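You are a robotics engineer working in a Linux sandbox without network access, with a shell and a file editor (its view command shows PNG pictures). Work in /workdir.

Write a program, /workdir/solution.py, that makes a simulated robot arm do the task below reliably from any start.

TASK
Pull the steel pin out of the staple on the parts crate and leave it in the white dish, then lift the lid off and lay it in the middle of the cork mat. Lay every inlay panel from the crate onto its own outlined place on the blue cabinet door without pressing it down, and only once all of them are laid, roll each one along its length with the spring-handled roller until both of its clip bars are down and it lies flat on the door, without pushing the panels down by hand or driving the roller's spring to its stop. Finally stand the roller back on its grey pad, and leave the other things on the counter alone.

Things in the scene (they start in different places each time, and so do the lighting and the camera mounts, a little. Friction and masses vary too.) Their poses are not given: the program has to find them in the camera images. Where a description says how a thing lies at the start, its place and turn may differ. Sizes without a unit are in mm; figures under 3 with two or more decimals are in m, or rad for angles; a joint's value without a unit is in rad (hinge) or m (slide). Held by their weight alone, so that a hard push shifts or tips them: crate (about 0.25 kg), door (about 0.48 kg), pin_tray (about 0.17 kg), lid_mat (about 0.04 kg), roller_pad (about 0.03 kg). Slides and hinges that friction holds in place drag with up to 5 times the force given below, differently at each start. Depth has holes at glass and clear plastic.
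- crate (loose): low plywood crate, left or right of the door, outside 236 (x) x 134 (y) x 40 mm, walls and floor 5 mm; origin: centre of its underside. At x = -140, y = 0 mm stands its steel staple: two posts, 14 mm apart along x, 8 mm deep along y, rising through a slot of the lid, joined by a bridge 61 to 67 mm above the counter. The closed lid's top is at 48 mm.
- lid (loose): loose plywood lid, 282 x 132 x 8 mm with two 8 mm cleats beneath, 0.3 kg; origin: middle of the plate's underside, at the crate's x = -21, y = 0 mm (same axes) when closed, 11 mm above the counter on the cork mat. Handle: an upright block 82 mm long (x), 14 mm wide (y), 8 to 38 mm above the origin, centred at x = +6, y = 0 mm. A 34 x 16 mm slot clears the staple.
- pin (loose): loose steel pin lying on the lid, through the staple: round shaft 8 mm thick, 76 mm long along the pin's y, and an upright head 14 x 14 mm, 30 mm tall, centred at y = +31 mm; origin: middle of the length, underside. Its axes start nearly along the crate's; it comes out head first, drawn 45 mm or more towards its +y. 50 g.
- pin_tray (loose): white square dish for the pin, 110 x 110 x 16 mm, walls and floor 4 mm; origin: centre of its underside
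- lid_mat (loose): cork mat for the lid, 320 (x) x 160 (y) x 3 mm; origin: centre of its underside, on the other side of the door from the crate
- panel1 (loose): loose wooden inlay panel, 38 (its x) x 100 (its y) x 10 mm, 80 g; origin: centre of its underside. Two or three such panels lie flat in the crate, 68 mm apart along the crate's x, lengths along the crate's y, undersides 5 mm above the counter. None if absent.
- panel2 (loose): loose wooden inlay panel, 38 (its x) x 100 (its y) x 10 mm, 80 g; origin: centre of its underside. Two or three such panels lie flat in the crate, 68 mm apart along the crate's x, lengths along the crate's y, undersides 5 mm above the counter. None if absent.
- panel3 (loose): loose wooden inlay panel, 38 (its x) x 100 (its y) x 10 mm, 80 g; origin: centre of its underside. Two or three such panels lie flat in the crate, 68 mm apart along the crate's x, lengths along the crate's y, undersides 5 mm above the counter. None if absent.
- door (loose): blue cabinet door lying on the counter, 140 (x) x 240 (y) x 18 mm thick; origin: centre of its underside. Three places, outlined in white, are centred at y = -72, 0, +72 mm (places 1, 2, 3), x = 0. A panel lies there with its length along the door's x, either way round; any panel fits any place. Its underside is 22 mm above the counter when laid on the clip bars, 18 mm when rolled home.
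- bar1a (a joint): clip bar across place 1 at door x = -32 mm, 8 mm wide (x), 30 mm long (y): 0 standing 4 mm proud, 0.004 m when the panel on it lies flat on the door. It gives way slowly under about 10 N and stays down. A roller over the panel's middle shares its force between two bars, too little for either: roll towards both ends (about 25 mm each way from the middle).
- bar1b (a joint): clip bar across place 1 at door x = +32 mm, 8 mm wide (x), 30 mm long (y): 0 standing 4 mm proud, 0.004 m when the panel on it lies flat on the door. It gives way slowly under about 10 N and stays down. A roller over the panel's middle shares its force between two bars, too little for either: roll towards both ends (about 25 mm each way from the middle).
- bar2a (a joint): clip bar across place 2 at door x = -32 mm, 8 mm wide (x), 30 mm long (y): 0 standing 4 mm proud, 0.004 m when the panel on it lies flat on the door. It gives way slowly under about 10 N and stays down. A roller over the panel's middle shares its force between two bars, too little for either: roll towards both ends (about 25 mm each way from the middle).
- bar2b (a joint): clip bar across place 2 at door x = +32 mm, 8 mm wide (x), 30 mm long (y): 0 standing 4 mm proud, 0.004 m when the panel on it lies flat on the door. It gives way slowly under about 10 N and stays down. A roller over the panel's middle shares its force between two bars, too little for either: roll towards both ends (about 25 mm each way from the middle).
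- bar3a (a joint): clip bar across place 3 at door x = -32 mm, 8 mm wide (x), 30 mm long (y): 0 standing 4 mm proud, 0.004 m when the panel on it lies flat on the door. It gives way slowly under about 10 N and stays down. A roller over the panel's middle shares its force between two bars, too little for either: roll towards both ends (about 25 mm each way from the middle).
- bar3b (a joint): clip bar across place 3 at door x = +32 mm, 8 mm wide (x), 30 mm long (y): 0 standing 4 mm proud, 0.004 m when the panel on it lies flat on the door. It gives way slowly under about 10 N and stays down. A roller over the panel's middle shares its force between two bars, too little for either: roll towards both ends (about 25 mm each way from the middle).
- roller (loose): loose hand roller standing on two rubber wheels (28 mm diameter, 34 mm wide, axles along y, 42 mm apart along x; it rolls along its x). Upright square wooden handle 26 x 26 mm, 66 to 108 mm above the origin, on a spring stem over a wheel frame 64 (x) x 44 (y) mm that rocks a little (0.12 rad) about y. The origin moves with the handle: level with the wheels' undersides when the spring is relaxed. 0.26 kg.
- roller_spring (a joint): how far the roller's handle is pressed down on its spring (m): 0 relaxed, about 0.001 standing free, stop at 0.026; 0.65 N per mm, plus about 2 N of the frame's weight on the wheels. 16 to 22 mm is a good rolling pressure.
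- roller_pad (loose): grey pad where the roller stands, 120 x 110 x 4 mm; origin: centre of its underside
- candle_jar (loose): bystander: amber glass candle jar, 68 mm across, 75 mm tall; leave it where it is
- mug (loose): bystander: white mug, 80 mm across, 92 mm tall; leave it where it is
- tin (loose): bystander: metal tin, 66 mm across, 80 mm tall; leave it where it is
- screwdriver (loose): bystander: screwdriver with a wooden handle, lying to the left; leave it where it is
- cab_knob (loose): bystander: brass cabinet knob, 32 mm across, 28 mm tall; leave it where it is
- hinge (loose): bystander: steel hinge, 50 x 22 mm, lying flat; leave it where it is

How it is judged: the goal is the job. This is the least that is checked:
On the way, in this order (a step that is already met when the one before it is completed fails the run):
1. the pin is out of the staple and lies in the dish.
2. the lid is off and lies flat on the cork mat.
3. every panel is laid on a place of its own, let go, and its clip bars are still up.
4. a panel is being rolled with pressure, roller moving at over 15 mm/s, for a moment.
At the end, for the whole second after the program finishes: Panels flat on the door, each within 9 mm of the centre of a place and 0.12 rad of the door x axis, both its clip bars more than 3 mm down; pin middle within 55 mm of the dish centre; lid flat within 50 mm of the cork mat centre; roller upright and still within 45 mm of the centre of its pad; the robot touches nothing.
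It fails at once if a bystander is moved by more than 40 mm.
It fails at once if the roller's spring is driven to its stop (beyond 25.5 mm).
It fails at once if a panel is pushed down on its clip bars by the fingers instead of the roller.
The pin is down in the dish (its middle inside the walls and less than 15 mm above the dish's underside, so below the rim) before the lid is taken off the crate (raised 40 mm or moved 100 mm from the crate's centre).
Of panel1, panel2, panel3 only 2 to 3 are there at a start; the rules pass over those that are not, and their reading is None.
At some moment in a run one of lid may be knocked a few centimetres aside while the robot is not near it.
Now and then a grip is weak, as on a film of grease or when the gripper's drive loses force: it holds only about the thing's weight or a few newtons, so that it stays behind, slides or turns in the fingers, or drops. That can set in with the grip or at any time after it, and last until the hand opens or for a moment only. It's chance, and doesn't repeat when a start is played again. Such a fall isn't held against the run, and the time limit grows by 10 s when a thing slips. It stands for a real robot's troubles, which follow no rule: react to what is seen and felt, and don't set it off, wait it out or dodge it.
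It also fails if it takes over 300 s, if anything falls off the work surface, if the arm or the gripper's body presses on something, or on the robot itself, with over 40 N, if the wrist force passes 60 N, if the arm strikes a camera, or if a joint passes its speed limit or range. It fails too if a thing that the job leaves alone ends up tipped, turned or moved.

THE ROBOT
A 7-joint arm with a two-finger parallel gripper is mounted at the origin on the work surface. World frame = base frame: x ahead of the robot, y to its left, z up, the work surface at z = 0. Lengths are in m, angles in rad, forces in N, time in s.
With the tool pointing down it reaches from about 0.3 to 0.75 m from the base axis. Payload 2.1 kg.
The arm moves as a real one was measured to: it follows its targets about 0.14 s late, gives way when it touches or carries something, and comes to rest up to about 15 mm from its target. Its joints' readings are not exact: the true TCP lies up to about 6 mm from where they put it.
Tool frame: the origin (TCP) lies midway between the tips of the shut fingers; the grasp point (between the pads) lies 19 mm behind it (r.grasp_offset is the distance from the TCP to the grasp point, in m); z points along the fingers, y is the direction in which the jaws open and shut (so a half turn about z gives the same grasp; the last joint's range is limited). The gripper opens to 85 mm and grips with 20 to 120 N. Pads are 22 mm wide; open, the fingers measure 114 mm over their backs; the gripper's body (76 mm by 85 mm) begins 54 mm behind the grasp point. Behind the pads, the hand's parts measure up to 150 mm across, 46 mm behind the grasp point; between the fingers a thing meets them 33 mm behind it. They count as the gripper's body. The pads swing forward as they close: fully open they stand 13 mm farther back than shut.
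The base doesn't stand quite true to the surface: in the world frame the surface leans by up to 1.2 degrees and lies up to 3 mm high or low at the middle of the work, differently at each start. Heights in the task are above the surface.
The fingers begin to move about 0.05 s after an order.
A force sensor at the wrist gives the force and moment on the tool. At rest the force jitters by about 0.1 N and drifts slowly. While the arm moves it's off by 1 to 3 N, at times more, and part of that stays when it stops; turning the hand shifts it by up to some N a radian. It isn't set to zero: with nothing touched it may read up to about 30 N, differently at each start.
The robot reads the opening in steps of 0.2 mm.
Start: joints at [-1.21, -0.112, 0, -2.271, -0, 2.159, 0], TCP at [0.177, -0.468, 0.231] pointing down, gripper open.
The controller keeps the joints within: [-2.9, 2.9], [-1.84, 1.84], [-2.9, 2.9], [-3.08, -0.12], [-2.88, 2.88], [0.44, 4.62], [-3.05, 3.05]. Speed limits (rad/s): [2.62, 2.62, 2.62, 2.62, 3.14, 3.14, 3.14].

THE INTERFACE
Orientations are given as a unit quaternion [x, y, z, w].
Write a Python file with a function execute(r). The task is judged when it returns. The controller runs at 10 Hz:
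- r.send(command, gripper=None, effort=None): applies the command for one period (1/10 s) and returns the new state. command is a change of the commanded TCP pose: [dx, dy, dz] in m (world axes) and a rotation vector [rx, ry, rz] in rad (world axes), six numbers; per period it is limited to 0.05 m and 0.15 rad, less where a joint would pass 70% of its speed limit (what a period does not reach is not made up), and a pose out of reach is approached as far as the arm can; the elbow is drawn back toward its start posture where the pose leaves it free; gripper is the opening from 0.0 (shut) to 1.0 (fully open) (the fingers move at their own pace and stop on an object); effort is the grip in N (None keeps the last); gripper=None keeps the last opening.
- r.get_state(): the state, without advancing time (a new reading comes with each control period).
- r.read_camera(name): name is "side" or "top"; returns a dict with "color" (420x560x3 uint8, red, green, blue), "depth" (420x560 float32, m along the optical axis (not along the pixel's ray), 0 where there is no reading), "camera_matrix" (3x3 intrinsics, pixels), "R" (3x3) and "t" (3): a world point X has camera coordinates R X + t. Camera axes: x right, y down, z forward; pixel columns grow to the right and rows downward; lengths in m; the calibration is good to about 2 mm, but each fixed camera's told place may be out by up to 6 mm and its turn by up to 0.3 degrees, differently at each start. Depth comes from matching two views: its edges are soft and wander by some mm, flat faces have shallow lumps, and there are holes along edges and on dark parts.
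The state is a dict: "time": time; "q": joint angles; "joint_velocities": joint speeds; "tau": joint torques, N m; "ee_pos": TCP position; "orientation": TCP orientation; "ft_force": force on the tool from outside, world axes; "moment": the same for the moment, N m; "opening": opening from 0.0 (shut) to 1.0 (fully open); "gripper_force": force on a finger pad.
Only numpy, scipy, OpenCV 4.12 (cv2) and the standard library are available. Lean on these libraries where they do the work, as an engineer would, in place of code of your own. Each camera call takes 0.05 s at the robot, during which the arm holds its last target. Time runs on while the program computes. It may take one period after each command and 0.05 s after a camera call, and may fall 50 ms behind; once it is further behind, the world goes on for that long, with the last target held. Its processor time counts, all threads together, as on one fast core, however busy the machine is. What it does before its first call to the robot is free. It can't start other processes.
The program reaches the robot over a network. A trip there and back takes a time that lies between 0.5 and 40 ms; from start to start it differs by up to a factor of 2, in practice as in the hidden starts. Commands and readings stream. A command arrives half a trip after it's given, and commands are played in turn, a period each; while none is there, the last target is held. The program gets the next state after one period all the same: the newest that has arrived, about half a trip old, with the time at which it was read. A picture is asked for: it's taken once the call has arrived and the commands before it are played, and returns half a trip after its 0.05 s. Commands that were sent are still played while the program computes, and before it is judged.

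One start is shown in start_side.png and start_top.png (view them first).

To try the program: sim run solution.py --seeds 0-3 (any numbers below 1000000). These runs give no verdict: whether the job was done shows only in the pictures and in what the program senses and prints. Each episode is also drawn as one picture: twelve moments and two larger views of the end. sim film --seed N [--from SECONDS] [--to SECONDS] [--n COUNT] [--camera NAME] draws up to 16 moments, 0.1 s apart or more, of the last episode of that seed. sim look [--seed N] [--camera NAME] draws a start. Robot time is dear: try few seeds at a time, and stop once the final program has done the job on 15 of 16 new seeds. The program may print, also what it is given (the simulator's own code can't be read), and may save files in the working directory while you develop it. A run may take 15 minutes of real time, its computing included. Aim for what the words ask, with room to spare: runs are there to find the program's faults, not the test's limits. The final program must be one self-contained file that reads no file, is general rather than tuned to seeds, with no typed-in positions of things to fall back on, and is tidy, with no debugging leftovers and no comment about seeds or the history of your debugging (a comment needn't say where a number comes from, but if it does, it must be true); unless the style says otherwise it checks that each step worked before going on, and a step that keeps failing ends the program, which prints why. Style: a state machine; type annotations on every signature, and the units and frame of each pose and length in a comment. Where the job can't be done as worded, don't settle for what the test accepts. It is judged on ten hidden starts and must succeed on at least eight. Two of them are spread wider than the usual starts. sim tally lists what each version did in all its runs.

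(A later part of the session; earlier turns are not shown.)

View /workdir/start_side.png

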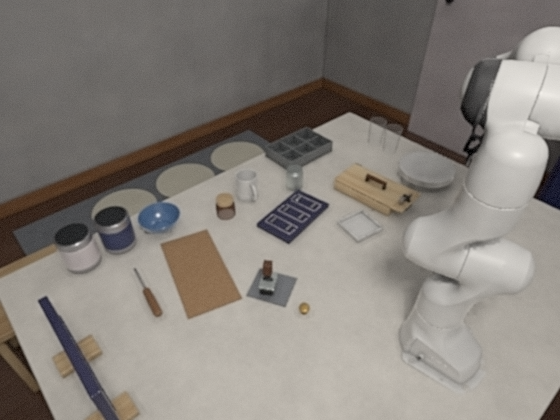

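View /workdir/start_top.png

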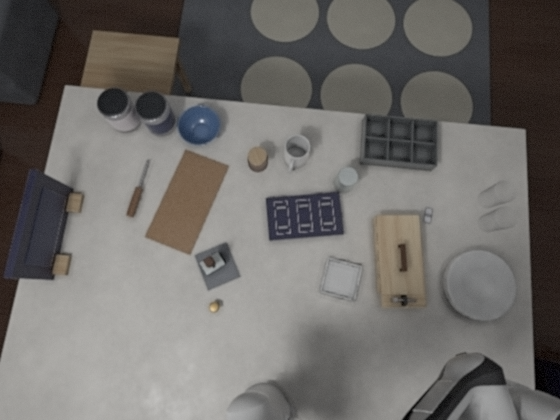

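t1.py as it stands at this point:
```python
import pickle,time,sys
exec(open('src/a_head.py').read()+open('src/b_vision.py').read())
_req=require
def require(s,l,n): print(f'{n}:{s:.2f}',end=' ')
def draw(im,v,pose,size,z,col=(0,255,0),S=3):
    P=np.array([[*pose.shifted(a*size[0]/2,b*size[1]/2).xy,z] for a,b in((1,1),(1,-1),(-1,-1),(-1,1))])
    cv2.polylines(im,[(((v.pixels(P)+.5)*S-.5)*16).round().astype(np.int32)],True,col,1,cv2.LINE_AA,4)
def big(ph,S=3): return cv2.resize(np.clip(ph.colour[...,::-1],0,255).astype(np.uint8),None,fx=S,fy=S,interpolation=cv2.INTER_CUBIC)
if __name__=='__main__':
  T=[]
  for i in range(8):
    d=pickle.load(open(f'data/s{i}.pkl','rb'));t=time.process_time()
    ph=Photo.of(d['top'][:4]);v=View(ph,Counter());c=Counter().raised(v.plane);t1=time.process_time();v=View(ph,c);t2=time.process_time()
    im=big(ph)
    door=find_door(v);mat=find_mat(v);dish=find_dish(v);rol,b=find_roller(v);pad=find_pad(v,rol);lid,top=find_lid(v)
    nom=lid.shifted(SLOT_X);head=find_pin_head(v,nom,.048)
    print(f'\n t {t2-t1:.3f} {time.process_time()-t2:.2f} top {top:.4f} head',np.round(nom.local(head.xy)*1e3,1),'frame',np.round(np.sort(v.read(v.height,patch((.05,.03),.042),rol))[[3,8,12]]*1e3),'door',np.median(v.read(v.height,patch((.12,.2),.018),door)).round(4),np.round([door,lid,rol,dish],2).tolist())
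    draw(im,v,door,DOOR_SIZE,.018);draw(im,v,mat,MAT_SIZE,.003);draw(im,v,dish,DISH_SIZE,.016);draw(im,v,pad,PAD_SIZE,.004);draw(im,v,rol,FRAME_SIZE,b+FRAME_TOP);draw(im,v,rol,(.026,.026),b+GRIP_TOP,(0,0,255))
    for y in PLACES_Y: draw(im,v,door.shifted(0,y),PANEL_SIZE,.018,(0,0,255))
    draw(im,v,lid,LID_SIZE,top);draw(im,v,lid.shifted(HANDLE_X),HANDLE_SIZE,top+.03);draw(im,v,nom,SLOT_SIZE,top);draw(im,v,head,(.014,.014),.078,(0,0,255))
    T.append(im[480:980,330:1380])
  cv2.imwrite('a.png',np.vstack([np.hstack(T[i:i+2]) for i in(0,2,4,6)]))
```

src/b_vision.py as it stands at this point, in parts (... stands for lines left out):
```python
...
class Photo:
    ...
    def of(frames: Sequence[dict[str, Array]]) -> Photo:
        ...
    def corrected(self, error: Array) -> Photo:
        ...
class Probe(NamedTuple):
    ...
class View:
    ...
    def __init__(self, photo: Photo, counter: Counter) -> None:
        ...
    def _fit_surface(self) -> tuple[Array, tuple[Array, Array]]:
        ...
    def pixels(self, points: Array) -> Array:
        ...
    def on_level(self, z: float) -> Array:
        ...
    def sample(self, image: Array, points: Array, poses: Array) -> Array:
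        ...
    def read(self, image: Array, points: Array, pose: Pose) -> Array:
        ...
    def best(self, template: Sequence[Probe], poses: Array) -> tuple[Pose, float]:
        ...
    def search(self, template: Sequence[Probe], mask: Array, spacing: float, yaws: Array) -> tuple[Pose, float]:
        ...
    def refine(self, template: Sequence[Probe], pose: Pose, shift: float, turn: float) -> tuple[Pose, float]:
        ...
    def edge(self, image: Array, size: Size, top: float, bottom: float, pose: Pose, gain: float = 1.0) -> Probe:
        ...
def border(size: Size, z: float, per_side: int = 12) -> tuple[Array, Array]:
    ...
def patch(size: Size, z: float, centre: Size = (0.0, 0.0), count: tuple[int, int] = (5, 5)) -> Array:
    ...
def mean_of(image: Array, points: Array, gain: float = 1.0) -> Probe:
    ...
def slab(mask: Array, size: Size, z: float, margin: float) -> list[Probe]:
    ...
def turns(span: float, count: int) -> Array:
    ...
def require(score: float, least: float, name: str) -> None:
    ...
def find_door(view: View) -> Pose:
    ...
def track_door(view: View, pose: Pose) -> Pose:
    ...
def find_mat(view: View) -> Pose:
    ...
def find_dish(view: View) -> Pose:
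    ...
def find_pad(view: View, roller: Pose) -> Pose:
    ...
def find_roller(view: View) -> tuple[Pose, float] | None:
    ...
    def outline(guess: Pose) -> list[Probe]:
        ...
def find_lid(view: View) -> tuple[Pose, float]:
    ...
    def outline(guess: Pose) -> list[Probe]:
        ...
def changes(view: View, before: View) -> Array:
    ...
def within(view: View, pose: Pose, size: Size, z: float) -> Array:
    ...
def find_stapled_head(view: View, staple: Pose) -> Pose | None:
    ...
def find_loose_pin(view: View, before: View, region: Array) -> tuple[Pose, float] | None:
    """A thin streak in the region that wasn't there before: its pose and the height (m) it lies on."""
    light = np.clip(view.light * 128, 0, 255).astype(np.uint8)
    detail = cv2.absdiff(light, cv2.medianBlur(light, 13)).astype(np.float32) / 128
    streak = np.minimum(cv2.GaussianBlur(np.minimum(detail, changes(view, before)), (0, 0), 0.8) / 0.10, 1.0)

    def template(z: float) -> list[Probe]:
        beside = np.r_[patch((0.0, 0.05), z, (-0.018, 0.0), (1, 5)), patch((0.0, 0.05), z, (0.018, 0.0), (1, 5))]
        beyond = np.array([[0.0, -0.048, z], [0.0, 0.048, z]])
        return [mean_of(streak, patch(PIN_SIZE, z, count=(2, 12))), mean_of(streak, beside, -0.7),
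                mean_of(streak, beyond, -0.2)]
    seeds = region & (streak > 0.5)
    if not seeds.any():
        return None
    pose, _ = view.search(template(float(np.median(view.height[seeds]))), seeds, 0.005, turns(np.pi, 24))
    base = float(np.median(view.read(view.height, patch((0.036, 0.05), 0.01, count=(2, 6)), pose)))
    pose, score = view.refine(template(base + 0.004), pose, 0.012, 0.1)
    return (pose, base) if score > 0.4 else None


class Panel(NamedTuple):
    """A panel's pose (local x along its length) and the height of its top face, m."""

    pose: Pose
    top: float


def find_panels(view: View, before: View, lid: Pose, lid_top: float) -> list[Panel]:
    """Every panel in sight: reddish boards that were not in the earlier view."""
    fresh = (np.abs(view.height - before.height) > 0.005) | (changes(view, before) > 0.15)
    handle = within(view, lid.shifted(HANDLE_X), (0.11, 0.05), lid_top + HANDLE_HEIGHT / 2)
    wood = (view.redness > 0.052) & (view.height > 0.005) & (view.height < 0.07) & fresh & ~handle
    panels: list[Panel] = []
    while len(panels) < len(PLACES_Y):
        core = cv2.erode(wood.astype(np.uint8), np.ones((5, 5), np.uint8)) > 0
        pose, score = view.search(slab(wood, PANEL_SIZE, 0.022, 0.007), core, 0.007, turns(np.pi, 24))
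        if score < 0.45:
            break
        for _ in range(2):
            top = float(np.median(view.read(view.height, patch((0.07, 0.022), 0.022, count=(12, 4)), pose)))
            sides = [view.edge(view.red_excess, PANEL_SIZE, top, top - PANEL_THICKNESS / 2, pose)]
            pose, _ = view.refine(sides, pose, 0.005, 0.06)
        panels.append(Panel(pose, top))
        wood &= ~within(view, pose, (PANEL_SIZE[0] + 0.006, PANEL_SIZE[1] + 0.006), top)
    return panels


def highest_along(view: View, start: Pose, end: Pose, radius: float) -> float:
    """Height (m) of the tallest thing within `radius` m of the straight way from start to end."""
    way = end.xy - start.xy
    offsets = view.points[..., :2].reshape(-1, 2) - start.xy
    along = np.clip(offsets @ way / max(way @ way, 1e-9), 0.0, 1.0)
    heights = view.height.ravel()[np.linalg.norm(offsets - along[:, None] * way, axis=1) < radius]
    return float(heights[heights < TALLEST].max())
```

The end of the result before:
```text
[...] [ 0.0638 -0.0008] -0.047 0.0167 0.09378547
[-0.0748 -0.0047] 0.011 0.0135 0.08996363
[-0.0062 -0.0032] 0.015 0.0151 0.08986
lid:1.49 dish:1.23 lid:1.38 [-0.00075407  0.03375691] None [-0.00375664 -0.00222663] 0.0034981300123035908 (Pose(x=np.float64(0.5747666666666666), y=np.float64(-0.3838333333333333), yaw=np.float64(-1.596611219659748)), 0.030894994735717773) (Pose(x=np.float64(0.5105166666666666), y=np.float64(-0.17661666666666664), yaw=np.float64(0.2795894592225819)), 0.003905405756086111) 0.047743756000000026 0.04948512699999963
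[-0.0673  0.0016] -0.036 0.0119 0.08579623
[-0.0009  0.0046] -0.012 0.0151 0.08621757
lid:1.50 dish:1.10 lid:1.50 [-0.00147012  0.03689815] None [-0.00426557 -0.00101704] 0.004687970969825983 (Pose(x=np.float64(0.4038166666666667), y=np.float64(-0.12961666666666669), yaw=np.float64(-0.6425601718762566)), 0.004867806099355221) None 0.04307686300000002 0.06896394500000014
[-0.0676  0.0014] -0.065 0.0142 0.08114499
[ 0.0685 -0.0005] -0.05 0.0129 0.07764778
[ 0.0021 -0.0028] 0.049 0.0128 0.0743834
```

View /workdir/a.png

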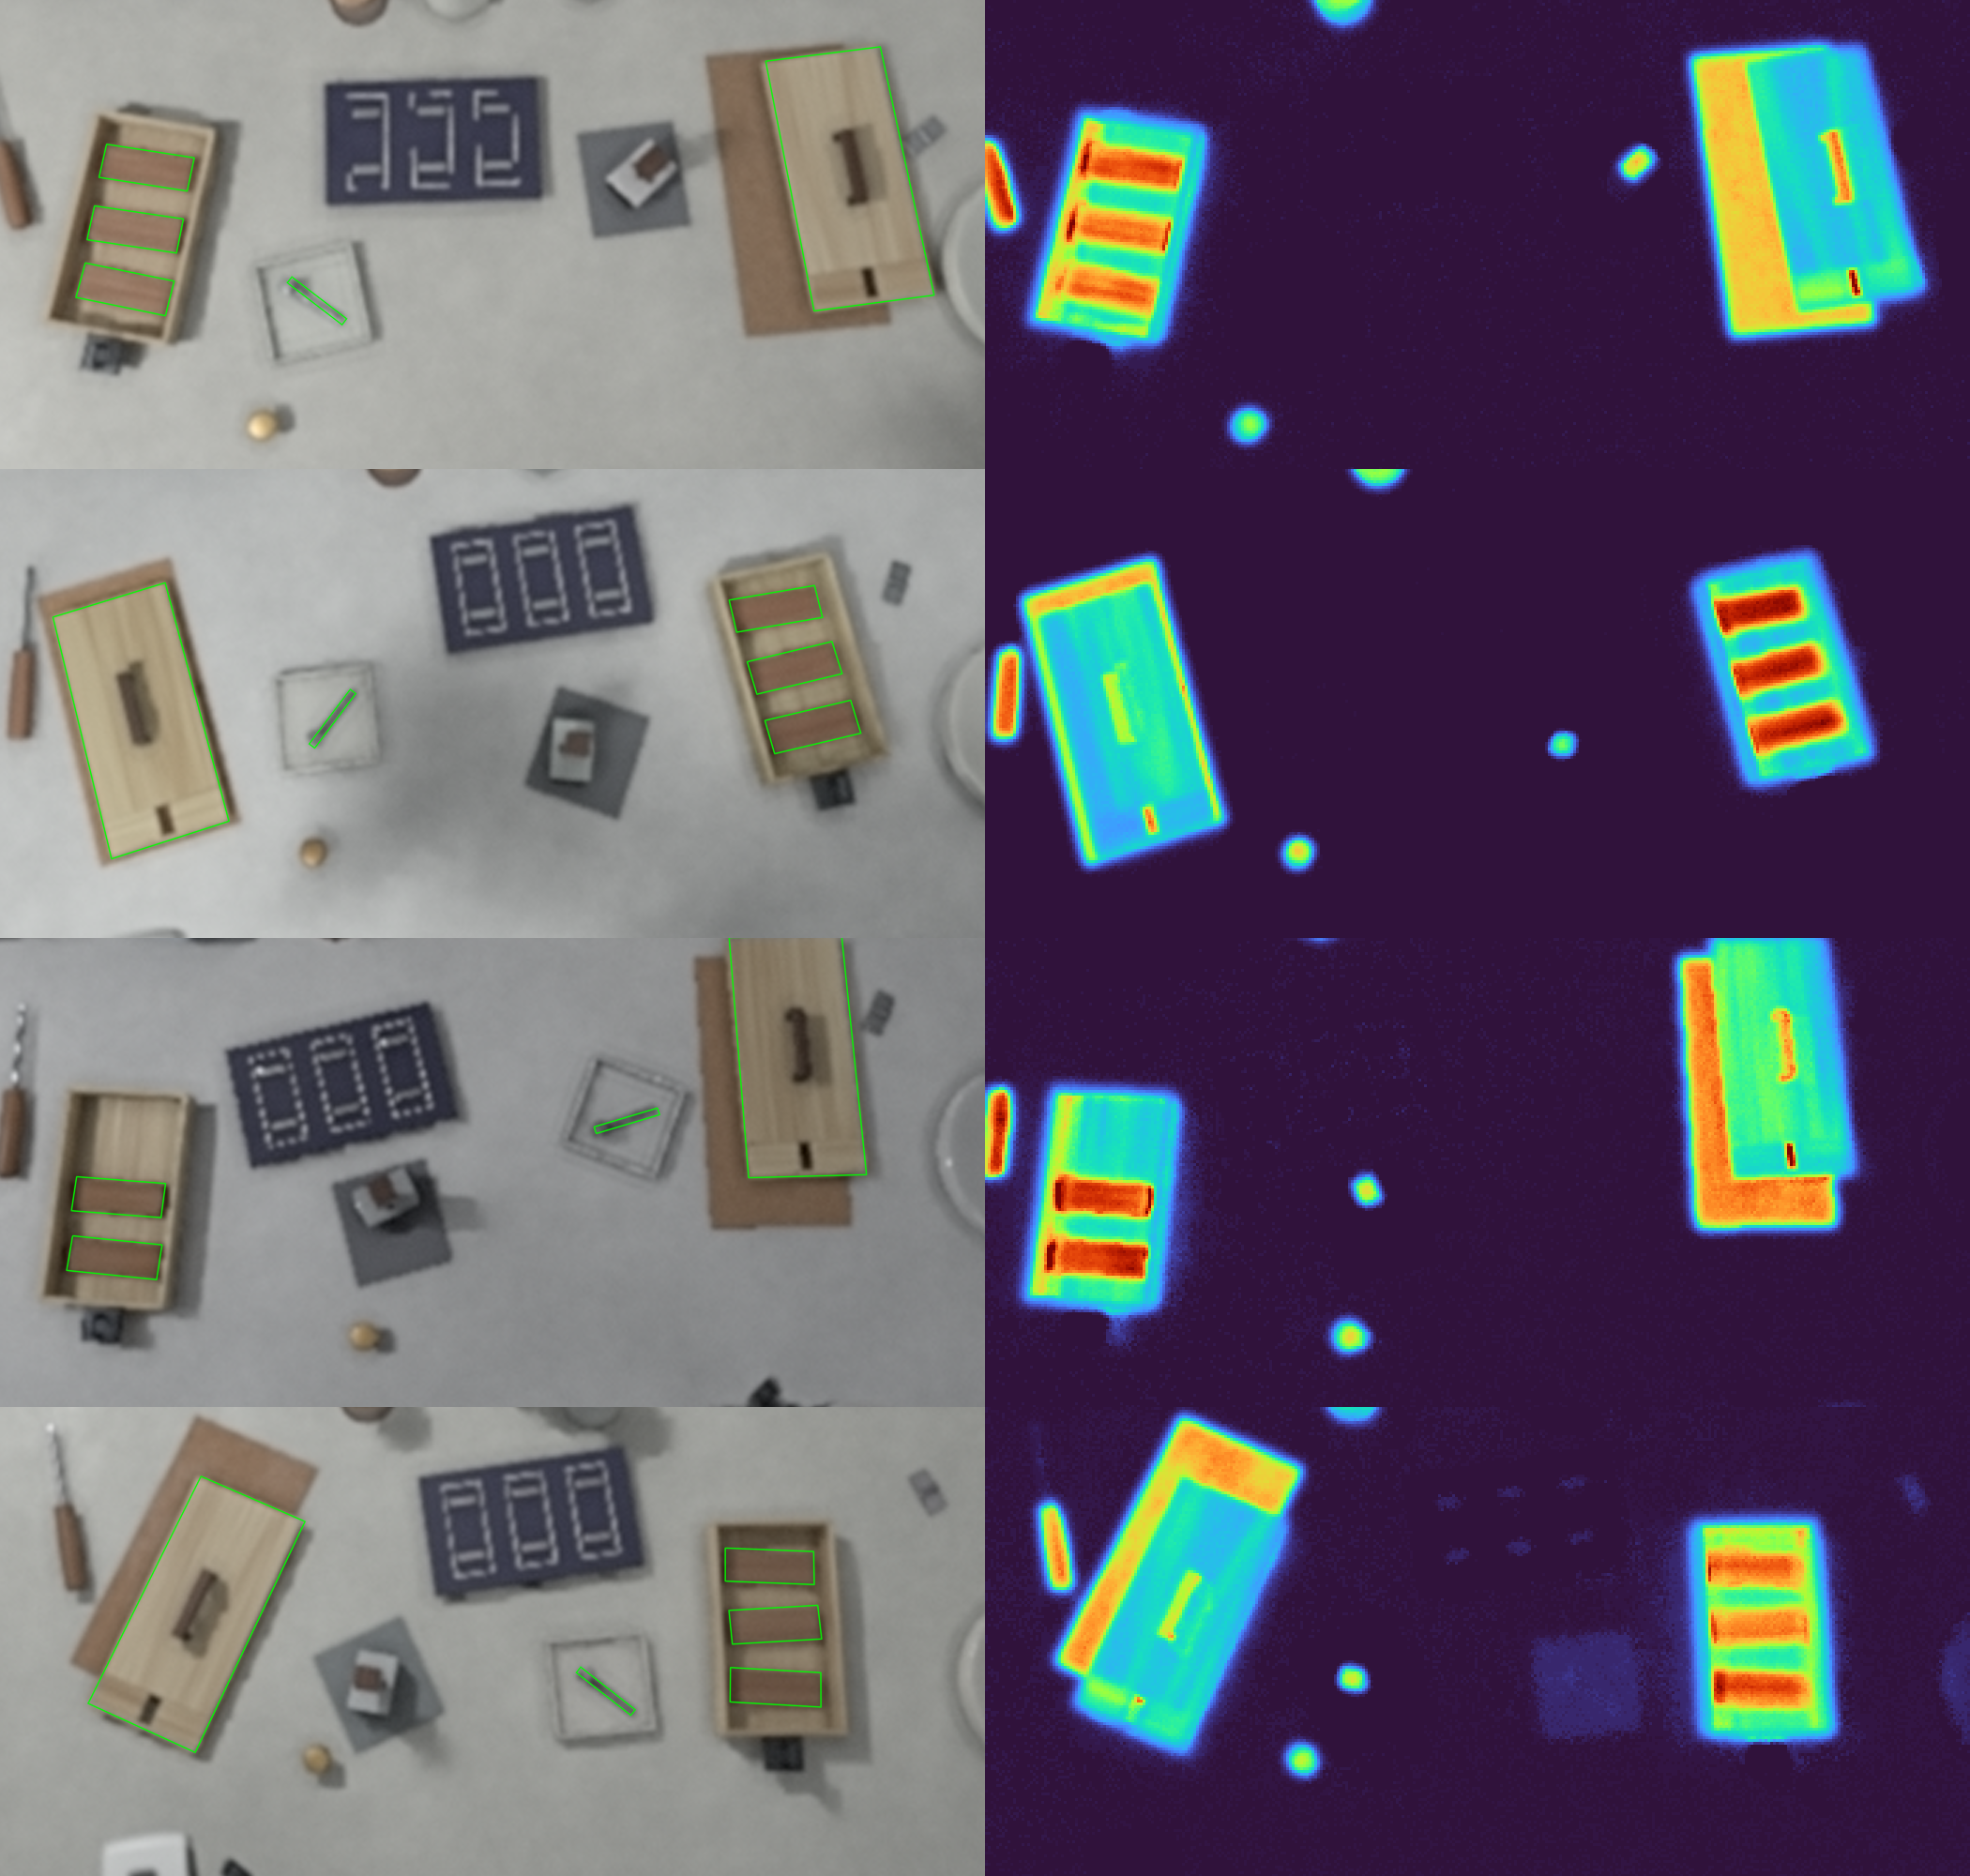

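```bash
cd /workdir; python3 - <<'E'
s=open('src/b_vision.py').read()
a=s.index('def find_panels');b=s.index('def highest_along')
s=s[:a]+'''def panel_redness(view: View, crate: Pose) -> float:
    """The redness that tells panels from the plywood, in a view of the full, open crate."""
    inside = view.read(view.redness, patch((0.20, 0.07), CRATE_FLOOR + PANEL_THICKNESS, count=(50, 10)), crate)
    return float(np.mean(np.percentile(inside, [15, 85])))


def find_panels(view: View, before: View, plywood: Array, redness: float, ignored: Array) -> list[Panel]:
    """Reddish boards that were not in the earlier view; on the `plywood` pixels they must exceed `redness`."""
    fresh = (np.abs(view.height - before.height) > 0.005) | (changes(view, before) > 0.15)
    reddish = view.redness > np.where(plywood, redness, 0.6 * redness)
    wood = reddish & fresh & (view.height > 0.005) & (view.height < 0.07) & ~ignored
    panels: list[Panel] = []
    while len(panels) < len(PLACES_Y):
        core = cv2.erode(wood.astype(np.uint8), np.ones((5, 5), np.uint8)) > 0
        pose, score = view.search(slab(wood, PANEL_SIZE, 0.022, 0.007), core, 0.007, turns(np.pi, 24))
        if score < 0.45:
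            break
        for _ in range(2):
            top = float(np.median(view.read(view.height, patch((0.07, 0.022), 0.022, count=(12, 4)), pose)))
            sides = [view.edge(view.red_excess, PANEL_SIZE, top, top - PANEL_THICKNESS / 2, pose)]
            pose, _ = view.refine(sides, pose, 0.005, 0.06)
        panels.append(Panel(pose, top))
        wood &= ~within(view, pose, (PANEL_SIZE[0] + 0.006, PANEL_SIZE[1] + 0.006), top)
    return panels


'''+s[b:]
s=s.replace("seeds = region & (streak > 0.5)","seeds = region & (streak > 0.5) & (view.height < 0.07)")
open('src/b_vision.py','w').write(s)
E
cat > src/e_job.py <<'E'
# ---------------------------------------------------------------------------------- the job

PARK_RADIUS, PARK_BEARING, PARK_HEIGHT = 0.31, 0.95, 0.17  # m, rad, m: out of the top camera's way
PIN_PULL = 0.065  # m along the pin's +y
ROLL_STROKE = 0.024  # m each way from a panel's middle
ROLL_DEPTH = 0.021  # m of spring travel while the clip bars are still up
FRAME_WEIGHT = 2.0  # N on the roller's wheels with the spring relaxed
SNAG_FORCE = 15.0  # N: a carried thing has met something
TRIES = 5  # runs of a state without progress before the program gives up


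class State(Enum):
    CALIBRATE = auto()
    INSPECT = auto()
    MOVE_PIN = auto()
    MOVE_LID = auto()
    LAY_PANEL = auto()
    ROLL = auto()
    DONE = auto()


class Job:
    """The state machine. Each action leads to INSPECT, which checks by camera what is left to do."""

    def __init__(self, robot: Any) -> None:
        self.robot = robot
        self.arm = Arm(robot)
        self.camera_error = np.zeros(6)  # m, rad; base frame
        self.first_photo = self.photo(4)
        self.arm.counter = Counter().raised(View(self.first_photo, Counter()).plane)
        self.survey()
        self.pin_done = False
        self.redness = 0.0
        self.panel_count = 0
        self.panels: list[Panel] = []
        self.rolled: set[int] = set()  # indices of places
        self.roller_taken = False
        self.released: Pose | None = None  # the hand's pose when it last let go of a panel
        self.door_aim = np.zeros(2)  # m, counter frame: added to hand positions at the door
        self.held_width = 0.0  # m between the pads, 0 with an empty hand
        self.held_force = np.zeros(3)  # N, base frame: wrist force as the grip closed

    def run(self) -> None:
        actions = {State.CALIBRATE: self.calibrate, State.INSPECT: self.inspect, State.MOVE_PIN: self.move_pin,
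                   State.MOVE_LID: self.move_lid, State.LAY_PANEL: self.lay_panel, State.ROLL: self.roll}
        state, trouble = State.CALIBRATE, ""
        tries: dict[tuple[State, int], int] = {}
        while state is not State.DONE:
            attempt = (state, len(self.laid()) + len(self.rolled))
            tries[attempt] = tries.get(attempt, 0) + 1
            if tries[attempt] > TRIES:
                print(f"Giving up: {state.name} keeps failing: {trouble or 'the result does not pass inspection'}.")
                return
            try:
                following = actions[state]()
                if state is State.INSPECT:
                    del tries[attempt]
                    print(f"{self.arm.time:5.1f} s  next: {following.name}")
                else:
                    trouble = ""
            except StepFailed as failure:
                trouble = str(failure)
                print(f"{self.arm.time:5.1f} s  {state.name} failed: {trouble}")
                self.back_off()
                following = State.CALIBRATE if state is State.CALIBRATE else State.INSPECT
            state = following

    # ---- looking

    def photo(self, frames: int) -> Photo:
        return Photo.of([self.robot.read_camera("top") for _ in range(frames)])

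    def survey(self) -> None:
        """Find everything in the picture of the untouched scene."""
        self.first = self.view = View(self.first_photo.corrected(self.camera_error), self.arm.counter)
        self.door, self.mat, self.dish = find_door(self.view), find_mat(self.view), find_dish(self.view)
        self.lid, self.lid_top = find_lid(self.view)
        self.crate = self.lid.shifted(-LID_X_ON_CRATE)
        self.pad = find_pad(self.view, self.standing_roller()[0])

    def look(self) -> None:
        """Park the arm on the nearer side and take a new view."""
        bearing = np.copysign(PARK_BEARING, self.arm.goal[1])
        self.arm.travel(Pose(0.0, 0.0, bearing).shifted(PARK_RADIUS), PARK_HEIGHT)
        self.view = View(self.photo(3).corrected(self.camera_error), self.arm.counter)

    def standing_roller(self) -> tuple[Pose, float]:
        found = find_roller(self.view)
        if found is None:
            raise StepFailed("the roller is not standing upright")
        return found

    def place(self, index: int) -> Pose:
        return self.door.shifted(dy=PLACES_Y[index])

    def laid(self) -> dict[int, Panel]:
        """The panels that lie well on a place, by the place's index."""
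        shift, turn = (0.007, 0.10) if self.roller_taken else (0.005, 0.06)
        return {index: panel for index in range(len(PLACES_Y)) for panel in self.panels
                if panel.pose.distance(self.place(index)) < shift and abs(wrap(panel.pose.yaw - self.door.yaw)) < turn
                and panel.top < DOOR_TOP + BAR_HEIGHT + PANEL_THICKNESS + 0.006}

    def pin_is_in_dish(self) -> bool:
        found = find_loose_pin(self.view, self.first, within(self.view, self.dish, DISH_SIZE, DISH_FLOOR))
        if found is None:
            return False
        ends = np.array([found[0].shifted(dy=sign * PIN_SIZE[1] / 2).xy for sign in (-1, 1)])
        return bool(np.abs(self.dish.local(ends)).max() < DISH_SIZE[0] / 2)

    def count_panels(self) -> None:
        """Find the door and all the panels afresh, and learn from where the last one came to lie."""
        view = self.view
        self.door = track_door(view, self.door)
        self.redness = self.redness or panel_redness(view, self.crate)
        plywood = within(view, self.crate, (CRATE_SIZE[0] + 0.03, CRATE_SIZE[1] + 0.03), CRATE_TOP / 2)
        lid = within(view, self.lid, (LID_SIZE[0] + 0.01, LID_SIZE[1] + 0.01), self.lid_top)
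        self.panels = find_panels(view, self.first, plywood, self.redness, lid)
        self.panel_count = max(self.panel_count, len(self.panels))
        if len(self.panels) < max(self.panel_count, 2):
            raise StepFailed(f"only {len(self.panels)} panels are to be seen")
        if self.released:
            hand, self.released = self.released, None
            seen = min((panel.pose for panel in self.panels), key=hand.distance)
            across = hand.shifted(dy=1.0).xy - hand.xy  # the jaws centre a panel in this direction only
            miss = (hand.xy - self.door_aim - seen.xy) @ across
            if hand.distance(seen) < 0.015 and abs(miss) < 0.009 and abs(wrap(seen.yaw - hand.yaw)) < 0.05:
                self.door_aim += 0.7 * miss * across

    # ---- handling

    def reach_down(self, grip: Pose, width: float, top: float, z: float, speed: float = 0.03) -> None:
        """Put the fingers, `width` m apart, around a thing whose top is at `top`, the TCP at height z."""
        arm = self.arm
        arm.jaws = width
        arm.travel(facing(grip))
        arm.to_height(top + 0.010)
        arm.settle(0.0015, 10)
        if arm.feel_down(z, speed, 3.5):
            if arm.goal[2] > z + 0.003:
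                raise StepFailed(f"the fingers met something {1000 * (arm.goal[2] - z):.0f} mm early")
            arm.goal[2] += pad_setback(width) + 0.001
        arm.settle(0.0012, 8)

    def take_hold(self, least: float, most: float, effort: float) -> None:
        """Close the jaws with `effort` N on a thing between `least` and `most` m thick."""
        self.arm.set_jaws(0.0, effort)
        if not least < self.arm.width < most:
            raise StepFailed(f"the jaws closed to {1000 * self.arm.width:.0f} mm")
        self.held_width, self.held_force = self.arm.width, self.arm.rest(1)

    def check_hold(self) -> None:
        if self.arm.width < self.held_width - 0.004:
            self.held_width = 0.0
            raise StepFailed("it slipped out of the fingers")

    def check_carry(self) -> None:
        self.check_hold()
        if np.linalg.norm(self.arm.force - self.held_force) > SNAG_FORCE:
            raise StepFailed("it caught on something")

    def carry(self, target: Pose, radius: float, hang: float, clear: float = 0.0) -> None:
        """Carry a load reaching `radius` m around and `hang` m below the TCP to above the target.

        It is kept low, so that a drop does little harm, but its underside goes no lower than `clear` m.
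        """
        arm = self.arm
        z = max(highest_along(self.view, arm.pose, target, radius) + 0.018, clear) + hang
        z = max(z, arm.goal[2])
        arm.to_height(z, 0.15, self.check_carry)
        arm.line(np.array([target.x, target.y, z, target.yaw]), 0.3, self.check_hold)

    def set_down(self, z: float, width: float, speed: float, limit: float) -> None:
        """Lower the load until it touches, expected with the TCP at z, and open the jaws to `width` m."""
        arm = self.arm
        arm.to_height(min(z + 0.022, arm.goal[2]), 0.2, self.check_hold)
        arm.rest(2)
        touched = arm.feel_down(z + 0.005, 0.03, 3.0)
        if not touched:
            arm.settle(0.0012, 10)
            arm.feel_down(z - 0.006, speed, limit)
        self.check_hold()
        arm.step(arm.goal)
        arm.set_jaws(width)
        self.held_width = 0.0

    def back_off(self) -> None:
        """After a failure: put down what is still in the hand, and leave the fingers loose."""
        arm = self.arm
        arm.goal = arm.where
        if arm.push:
            self.press(arm.goal[2] + ROLL_DEPTH + 0.005, 0.0)
        arm.settle(0.002, 6)
        if self.held_width:
            arm.feel_down(0.0, 0.02, 3.0)
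        arm.set_jaws(min(arm.width + 0.014, FULL_OPENING))
        self.held_width = 0.0

    def press(self, z: float, push: float) -> None:
        """Move to height z while the expected push on the roller's spring goes to `push` N."""
        arm = self.arm
        for height, arm.push in np.linspace([arm.goal[2], arm.push], [z, push], 8)[1:]:
            arm.step(np.r_[arm.goal[:2], height, arm.goal[3]])

    # ---- states

    def calibrate(self) -> State:
        """Touch the mat, the door and the lid, showing the camera the wrist cap above each."""
        arm = self.arm
        sites = [(self.mat, MAT_TOP), (self.door.shifted(-0.03, PLACES_Y[2] / 2), DOOR_TOP),
                 (self.lid.shifted(0.085), LID_CLOSED_TOP)]
        sightings, touches = [], []
        arm.jaws = 0.0
        for site, top in sorted(sites, key=lambda site: site[0].y):
            arm.travel(facing(site), PARK_HEIGHT)
            arm.rest(4)
            sightings.append(sight_cap(self.photo(1), arm.state["q"]))
            arm.to_height(top + 0.015)
            arm.settle(0.002, 4)
            if not arm.feel_down(top - 0.015, 0.014, 3.0):
                raise StepFailed("the fingers did not meet the surface")
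            touches.append(arm.tool.position - [0.0, 0.0, top])
            arm.rest(2)
            sightings.append(sight_cap(self.photo(1), arm.state["q"]))
        arm.to_height(TRAVEL_HEIGHT)
        sightings = [sighting for sighting in sightings if sighting]
        if len(sightings) < 3:
            raise StepFailed("the wrist cap is not to be seen")

        self.camera_error = camera_error(self.first_photo, sightings)
        seen = Counter().raised(View(self.first_photo.corrected(self.camera_error), Counter()).plane)
        felt = seen.from_base(np.array(touches))
        arm.counter = seen.raised(np.r_[0.0, np.polyfit(felt[:, 1], felt[:, 2], 1)])
        self.survey()
        return State.INSPECT

    def inspect(self) -> State:
        """Look at the counter and go on with the first thing that is not as it should be."""
        self.look()
        self.lid, self.lid_top = find_lid(self.view)
        self.pin_done = self.pin_done or self.pin_is_in_dish()
        if not self.pin_done:
            return State.MOVE_PIN
        if self.lid.distance(self.mat) > 0.018 or self.lid_top > LID_MAT_TOP + 0.005:
            return State.MOVE_LID
        if self.roller_taken and self.standing_roller()[0].distance(self.pad) > 0.025:
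            return State.ROLL
        self.count_panels()
        laid = self.laid()
        self.rolled &= set(laid)
        if len(laid) < self.panel_count:
            return State.LAY_PANEL
        return State.ROLL if len(self.rolled) < self.panel_count else State.DONE

    def move_pin(self) -> State:
        """Draw the pin from the staple, or pick it up where it fell, and lay it in the dish."""
        arm = self.arm
        head = find_stapled_head(self.view, self.lid.shifted(SLOT_X))
        if head:
            pin, hang = head.shifted(dy=-PIN_HEAD_Y), 0.012
            self.reach_down(head.shifted(turn=np.pi / 2), 0.042, LID_CLOSED_TOP + PIN_HEIGHT, LID_CLOSED_TOP + hang)
            self.take_hold(0.009, 0.019, 60.0)
            grip = pin.local(arm.pose.xy)[1]
            arm.to_height(arm.goal[2] + 0.002)
            arm.line(np.r_[head.shifted(dy=PIN_PULL).xy, arm.goal[2:]], 0.08, self.check_carry)
        else:
            found = find_loose_pin(self.view, self.first, in_reach(self.view.points[..., :2]))
            if found is None:
                raise StepFailed("the pin is not to be seen")
            (pin, base), hang, grip = found, 0.001, 0.0
            self.reach_down(pin.shifted(turn=np.pi / 2), 0.034, base + 0.015, base - 0.004, 0.015)
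            self.take_hold(0.004, 0.019, 60.0)
        turn = wrap(self.dish.yaw + np.pi / 4 - pin.yaw, np.pi / 2)  # onto the nearer diagonal
        target = Pose(self.dish.x, self.dish.y, pin.yaw + turn).shifted(dy=grip)._replace(yaw=arm.goal[3] + turn)
        self.carry(target, 0.08, hang, 0.06)
        self.set_down(DISH_FLOOR + hang, 0.028, 0.012, 2.5)
        return State.INSPECT

    def move_lid(self) -> State:
        """Lift the lid by its handle and lay it in the middle of the mat."""
        arm, hang = self.arm, 0.006 + LID_MAT_TOP - MAT_TOP
        self.reach_down(self.lid, 0.05, self.lid_top + HANDLE_HEIGHT, self.lid_top + 0.006)
        self.take_hold(0.009, 0.019, 100.0)
        target = self.mat._replace(yaw=arm.goal[3] + wrap(self.mat.yaw - arm.goal[3]))
        if self.lid.distance(self.mat) < 0.1 and self.lid_top < LID_MAT_TOP + 0.008:
            arm.to_height(arm.goal[2] + 0.022, 0.15, self.check_carry)
            arm.line(np.array([target.x, target.y, arm.goal[2], target.yaw]), 0.2, self.check_hold)
        else:
            self.carry(target, 0.16, hang)
        self.set_down(MAT_TOP + hang, 0.04, 0.012, 4.0)
        return State.INSPECT

    def lay_panel(self) -> State:
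        """Take one panel that isn't on a place yet and lay it on a free one, without pressing."""
        arm, laid = self.arm, self.laid()
        loose = [panel for panel in self.panels if panel not in laid.values()]
        panel = min(loose, key=lambda panel: (panel.pose.distance(self.door) > 0.15, -panel.top // 0.008,
                                              panel.pose.distance(self.crate)))
        free = [index for index in range(len(PLACES_Y)) if index not in laid]
        on_door = np.all(np.abs(self.door.local(panel.pose.xy)) < np.array(DOOR_SIZE) / 2)
        in_crate = np.all(np.abs(self.crate.local(panel.pose.xy)) < np.array(CRATE_SIZE) / 2)
        index = (min if on_door else max)(free, key=lambda index: panel.pose.distance(self.place(index)))

        underside = DOOR_TOP + BAR_HEIGHT if on_door else CRATE_FLOOR if in_crate else 0.0
        if abs(panel.top - PANEL_THICKNESS - underside) > 0.006:
            underside = panel.top - PANEL_THICKNESS
        hang = 0.002 - pad_setback(PANEL_SIZE[1])
        grip = self.at_door(panel.pose) if on_door else panel.pose
        self.reach_down(grip, 0.054, max(panel.top, CRATE_TOP * in_crate), underside + hang, 0.012 if on_door else 0.025)
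        self.take_hold(0.033, 0.042, 60.0)
        self.carry(facing(self.at_door(self.place(index))), 0.075, hang)
        self.set_down(DOOR_TOP + BAR_HEIGHT + hang, 0.054, 0.006, 1.5)
        self.released = arm.pose
        return State.INSPECT

    def at_door(self, pose: Pose) -> Pose:
        """Where the hand must go to be at a pose that was seen on the door."""
        return Pose(*(pose.xy + self.door_aim), pose.yaw)

    def roll(self) -> State:
        """Take the roller, roll the panels that aren't home yet, and stand it on its pad."""
        arm, hang = self.arm, GRIP_BOTTOM + 0.006
        roller, base = self.standing_roller()
        laid = self.laid()
        self.roller_taken = True
        self.reach_down(roller.shifted(turn=np.pi / 2), 0.056, base + GRIP_TOP, base + hang)
        self.take_hold(0.021, 0.030, 100.0)
        above = DOOR_TOP + BAR_HEIGHT + PANEL_THICKNESS + 0.014 + hang
        for index in sorted(set(laid) - self.rolled):
            panel = self.at_door(laid[index].pose)
            arm.to_height(above, 0.15, self.check_carry)
            target = panel._replace(yaw=arm.goal[3] + wrap(panel.yaw + np.pi / 2 - arm.goal[3]))
            arm.line(np.array([target.x, target.y, above, target.yaw]), 0.25, self.check_hold)
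            self.roll_panel(target)
            self.rolled.add(index)
        arm.to_height(above, 0.15, self.check_carry)
        arm.line(np.array([self.pad.x, self.pad.y, above, arm.goal[3]]), 0.25, self.check_hold)
        self.set_down(PAD_TOP + hang, 0.056, 0.012, 2.0)
        return State.INSPECT

    def roll_panel(self, hand: Pose) -> None:
        """Roll the panel under the hand, whose local y is the panel's length, toward both its ends."""
        arm = self.arm
        arm.settle(0.0015, 10)
        free = arm.rest(4)[2]
        if not arm.feel_down(arm.goal[2] - 0.03, 0.02, 5.0):
            self.check_hold()
            raise StepFailed("the roller met no panel")

        def surface() -> float:
            push = arm.rest(4)[2] - free
            return arm.where[2] + (push - FRAME_WEIGHT) / SPRING_RATE
        start = surface()
        self.press(start - ROLL_DEPTH, FRAME_WEIGHT + SPRING_RATE * ROLL_DEPTH)
        for side in (1, -1, 1, -1):
            arm.line(np.r_[hand.shifted(dy=side * ROLL_STROKE).xy, arm.goal[2:]], 0.045)
            arm.settle(0, 8)
            print('   roll', round(arm.time,1), round(start*1e3,1), round((surface() - start) * 1e3, 1), round(arm.force[2]-free,1))
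        arm.line(np.r_[hand.xy, arm.goal[2:]], 0.045)
        print('   mid', round((surface() - start) * 1e3, 1))
        self.press(start + 0.002, 0.0)


def execute(r: Any) -> None:
    try:
        Job(r).run()
    except StepFailed as failure:
        print(f"Giving up before the first move: {failure}.")
E
cat > src/z_dev.py <<'E'

import pickle
_exec=execute
def execute(r):
    D={'ph':[],'log':[],'rel':[],'cal':[],'grip':[]}
    send=Arm._send
    def s2(a,c): send(a,c);D['log'].append((a.time,a.goal.copy(),a.where,a.force,a.width,a.state['gripper_force'],a.push,a.state['moment'],a.state['q']))
    Arm._send=s2
    ph=Job.photo
    def p2(j,n):
        p=ph(j,n);d=dict(p.__dict__);d['colour']=d['colour'].astype(np.float16);D['ph'].append((j.arm.time,n,d,j.arm.counter.__dict__,j.camera_error,j.arm.state['q'],j.arm.tool.position));D['job']=j;return p
    Job.photo=p2
    cp=Job.count_panels
    def c2(j):
        h=j.released;cp(j)
        out=[(np.round(j.place(i).local(p.pose.xy)*1e3,1).tolist(),round(wrap(p.pose.yaw-j.door.yaw),3),round(p.top*1e3,1)) for p in j.panels for i in range(3) if p.pose.distance(j.place(i))<.03]
        if h: s=min((p.pose for p in j.panels),key=h.distance);print('      seen-hand',np.round(j.door.local(s.xy)*1e3-j.door.local(h.xy)*1e3,1),end='')
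        print('      panels',len(j.panels),str(out).replace('np.float64',''))
    Job.count_panels=c2
    sd=Job.set_down
    def sd2(j,z,*a): sd(j,z,*a);D['rel'].append((j.arm.time,j.arm.where));print(f'      set_down dz {1e3*(j.arm.where[2]-z):.1f}',end='')
    Job.set_down=sd2
    try: _exec(r)
    finally:
        j=D.pop('job');print('cam',np.round(j.camera_error*1e3,1),'depth plane',np.round(j.view.plane@[.5,0,1]*1e3,1),'lid',round(j.lid.distance(j.mat)*1e3))
        f=find_roller(j.view)
        if f and D['rel']: w=D['rel'][-1][1];print('roller-hand',np.round((f[0].xy-w[:2])*1e3,1),'yaw',round(w[3],2),round(wrap(f[0].yaw+np.pi/2-w[3]),3))
        k=f"{D['ph'][0][2]['shift'][0]:.5f}";print('key',k);pickle.dump(D,open(f'/workdir/data/r_{k}.pkl','wb'))
E
cat > mk.sh <<'E'
cat src/a_head.py src/b_vision.py src/d_arm.py src/e_job.py > solution.py; cat solution.py src/z_dev.py > dev.py
E
sh mk.sh; sim run dev.py --seeds 0-1
```

```text
seed 0: ran (183.55 s, 0.17 s of it while the program computed)
  peaks (forces smoothed over 0.04 s; joint_speed as a share of its limit): {'wrist_N': 14.23, 'joint_speed': 0.46}
  printed:
     19.1 s  next: MOVE_PIN
          set_down dz -2.6 34.5 s  next: MOVE_LID
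          set_down dz 2.0 51.8 s  next: MOVE_LID
          set_down dz -1.1      panels 3 []
     64.7 s  next: LAY_PANEL
          set_down dz 0.9      seen-hand [-0.7 -2. ]      panels 3 [([-0.8, -1.2], (-0.005), 29.8)]
     82.2 s  next: LAY_PANEL
          set_down dz -1.1      seen-hand [-0.9 -2. ]      panels 3 [([0.6, -0.7], (-0.025), 30.2), ([1.9, 0.5], (0.007), 30.0)]
     98.7 s  next: LAY_PANEL
          set_down dz 0.3      seen-hand [-1.9 -3.3]      panels 3 [([-0.3, -0.8], (0.008), 31.1), ([-2.3, -0.5], (-0.036), 32.3), ([2.3, -0.3], (0.008), 28.4)]
    113.8 s  next: ROLL
       roll 127.0 103.9 -4.0 14.1
       roll 129.8 103.9 -4.1 13.4
       roll 132.7 103.9 -4.7 12.4
       roll 135.4 103.9 -4.5 13.5
       mid -4.5
       roll 144.3 103.9 -3.3 14.1
       roll 147.2 103.9 -3.9 14.0
       roll 150.2 103.9 -4.6 12.4
       roll 153.1 103.9 -4.6 13.5
       mid -4.8
       roll 161.9 103.8 -3.2 13.8
       roll 164.8 103.8 -4.1 14.0
       roll 167.8 103.8 -4.3 12.4
       roll 170.7 103.8 -4.4 13.5
       mid -4.6
          set_down dz 0.9      panels 3 [([-1.0, -1.9], (0.017), 24.8), ([-3.8, -0.7], (-0.035), 26.8), ([-2.6, 1.3], (-0.021), 25.9)]
    181.9 s  next: DONE
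    cam [-5.1  0.2  3.3 -1.6 -1.6  3.5] depth plane 0.4 lid 2
    roller-hand [-4.5  2.6] yaw 1.54 0.007
    key 0.01706
seed 1: stopped at 300.01 s: out of time (300.01 s, 0.07 s of it while the program computed)
  peaks (forces smoothed over 0.04 s; joint_speed as a share of its limit): {'wrist_N': 13.98, 'joint_speed': 0.44}
  printed:
     20.4 s  next: MOVE_PIN
          set_down dz -1.4 39.6 s  next: MOVE_LID
          set_down dz -1.2 58.2 s  next: MOVE_LID
          set_down dz -1.8      panels 3 []
     71.2 s  next: LAY_PANEL
          set_down dz 0.1      seen-hand [-4.2 -1. ]      panels 3 [([-6.2, -1.4], (-0.005), 30.3)]
     88.7 s  next: LAY_PANEL
          set_down dz 0.4      seen-hand [ 0.5 -1.6]      panels 3 [([0.9, -0.7], (0.003), 30.3)]
    102.7 s  next: LAY_PANEL
          set_down dz -0.9      seen-hand [-1.9  0.2]      panels 3 [([0.9, -0.4], (0.002), 30.5), ([0.6, 0.4], (0.019), 30.4)]
    117.4 s  next: LAY_PANEL
    122.3 s  LAY_PANEL failed: the fingers met something 11 mm early
          panels 3 [([0.4, 0.0], (0.007), 30.7), ([0.2, 0.5], (0.038), 31.3)]
    125.2 s  next: LAY_PANEL
          set_down dz -0.2      seen-hand [-2.2  0.7]      panels 3 [([0.3, -0.3], (0.001), 30.2), ([-0.0, 0.1], (0.021), 30.0), ([-0.6, 0.2], (0.008), 32.3)]
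    141.4 s  next: ROLL
       roll 155.2 103.4 -3.2 14.5
       roll 158.1 103.4 -5.3 12.8
       roll 160.9 103.4 -4.9 13.2
       roll 163.8 103.4 -14.3 7.9
       mid -14.2
       roll 172.8 103.2 -3.5 14.3
       roll 175.8 103.2 -4.5 13.5
       roll 178.7 103.2 -4.5 13.3
       roll 181.6 103.2 -4.4 12.3
       mid -4.4
       roll 190.6 103.5 -3.7 14.1
       roll 193.4 103.5 -5.3 12.6
       roll 196.3 103.5 -5.6 12.7
       roll 199.2 103.5 -14.6 7.6
       mid -14.6
          set_down dz 0.7      panels 3 [([-0.7, -0.8], (0.015), 26.4)]
    209.1 s  next: LAY_PANEL
          set_down dz 5.6      seen-hand [-4.5 -0.7]      panels 3 [([-0.3, -0.7], (0.029), 28.0), ([-3.2, -2.2], (-0.066), 26.9)]
    223.1 s  next: LAY_PANEL
          set_down dz 5.6      seen-hand [ 1.5 -0.1]      panels 3 [([-0.6, -2.3], (-0.044), 26.4), ([0.4, -1.0], (0.03), 26.4), ([3.6, -0.4], (-0.01), 27.8)]
    237.2 s  next: ROLL
    248.2 s  ROLL failed: the roller met no panel
    252.0 s  next: ROLL
       roll 264.4 100.7 -0.6 16.2
       roll 267.1 100.7 -3.4 13.8
       roll 269.9 100.7 -3.6 14.3
       roll 272.8 100.7 -10.2 10.1
       mid -10.0
       roll 281.9 100.8 -0.3 16.3
       roll 284.8 100.8 -0.5 15.1
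       roll 287.6 100.8 -0.3 16.0
       roll 290.4 100.8 -0.4 15.0
       mid 0.0
          set_down dz 0.6cam [ 1.4 -2.8  6.4 -5.  -4.  -0.4] depth plane 7.8 lid 3
    roller-hand [211.7 -33.8] yaw -1.51 0.026
    key 0.04059
seed 0 drawn, picture: /workdir/pics/film_18_0.png
seed 1 drawn, picture: /workdir/pics/film_18_1.png
2 run
```

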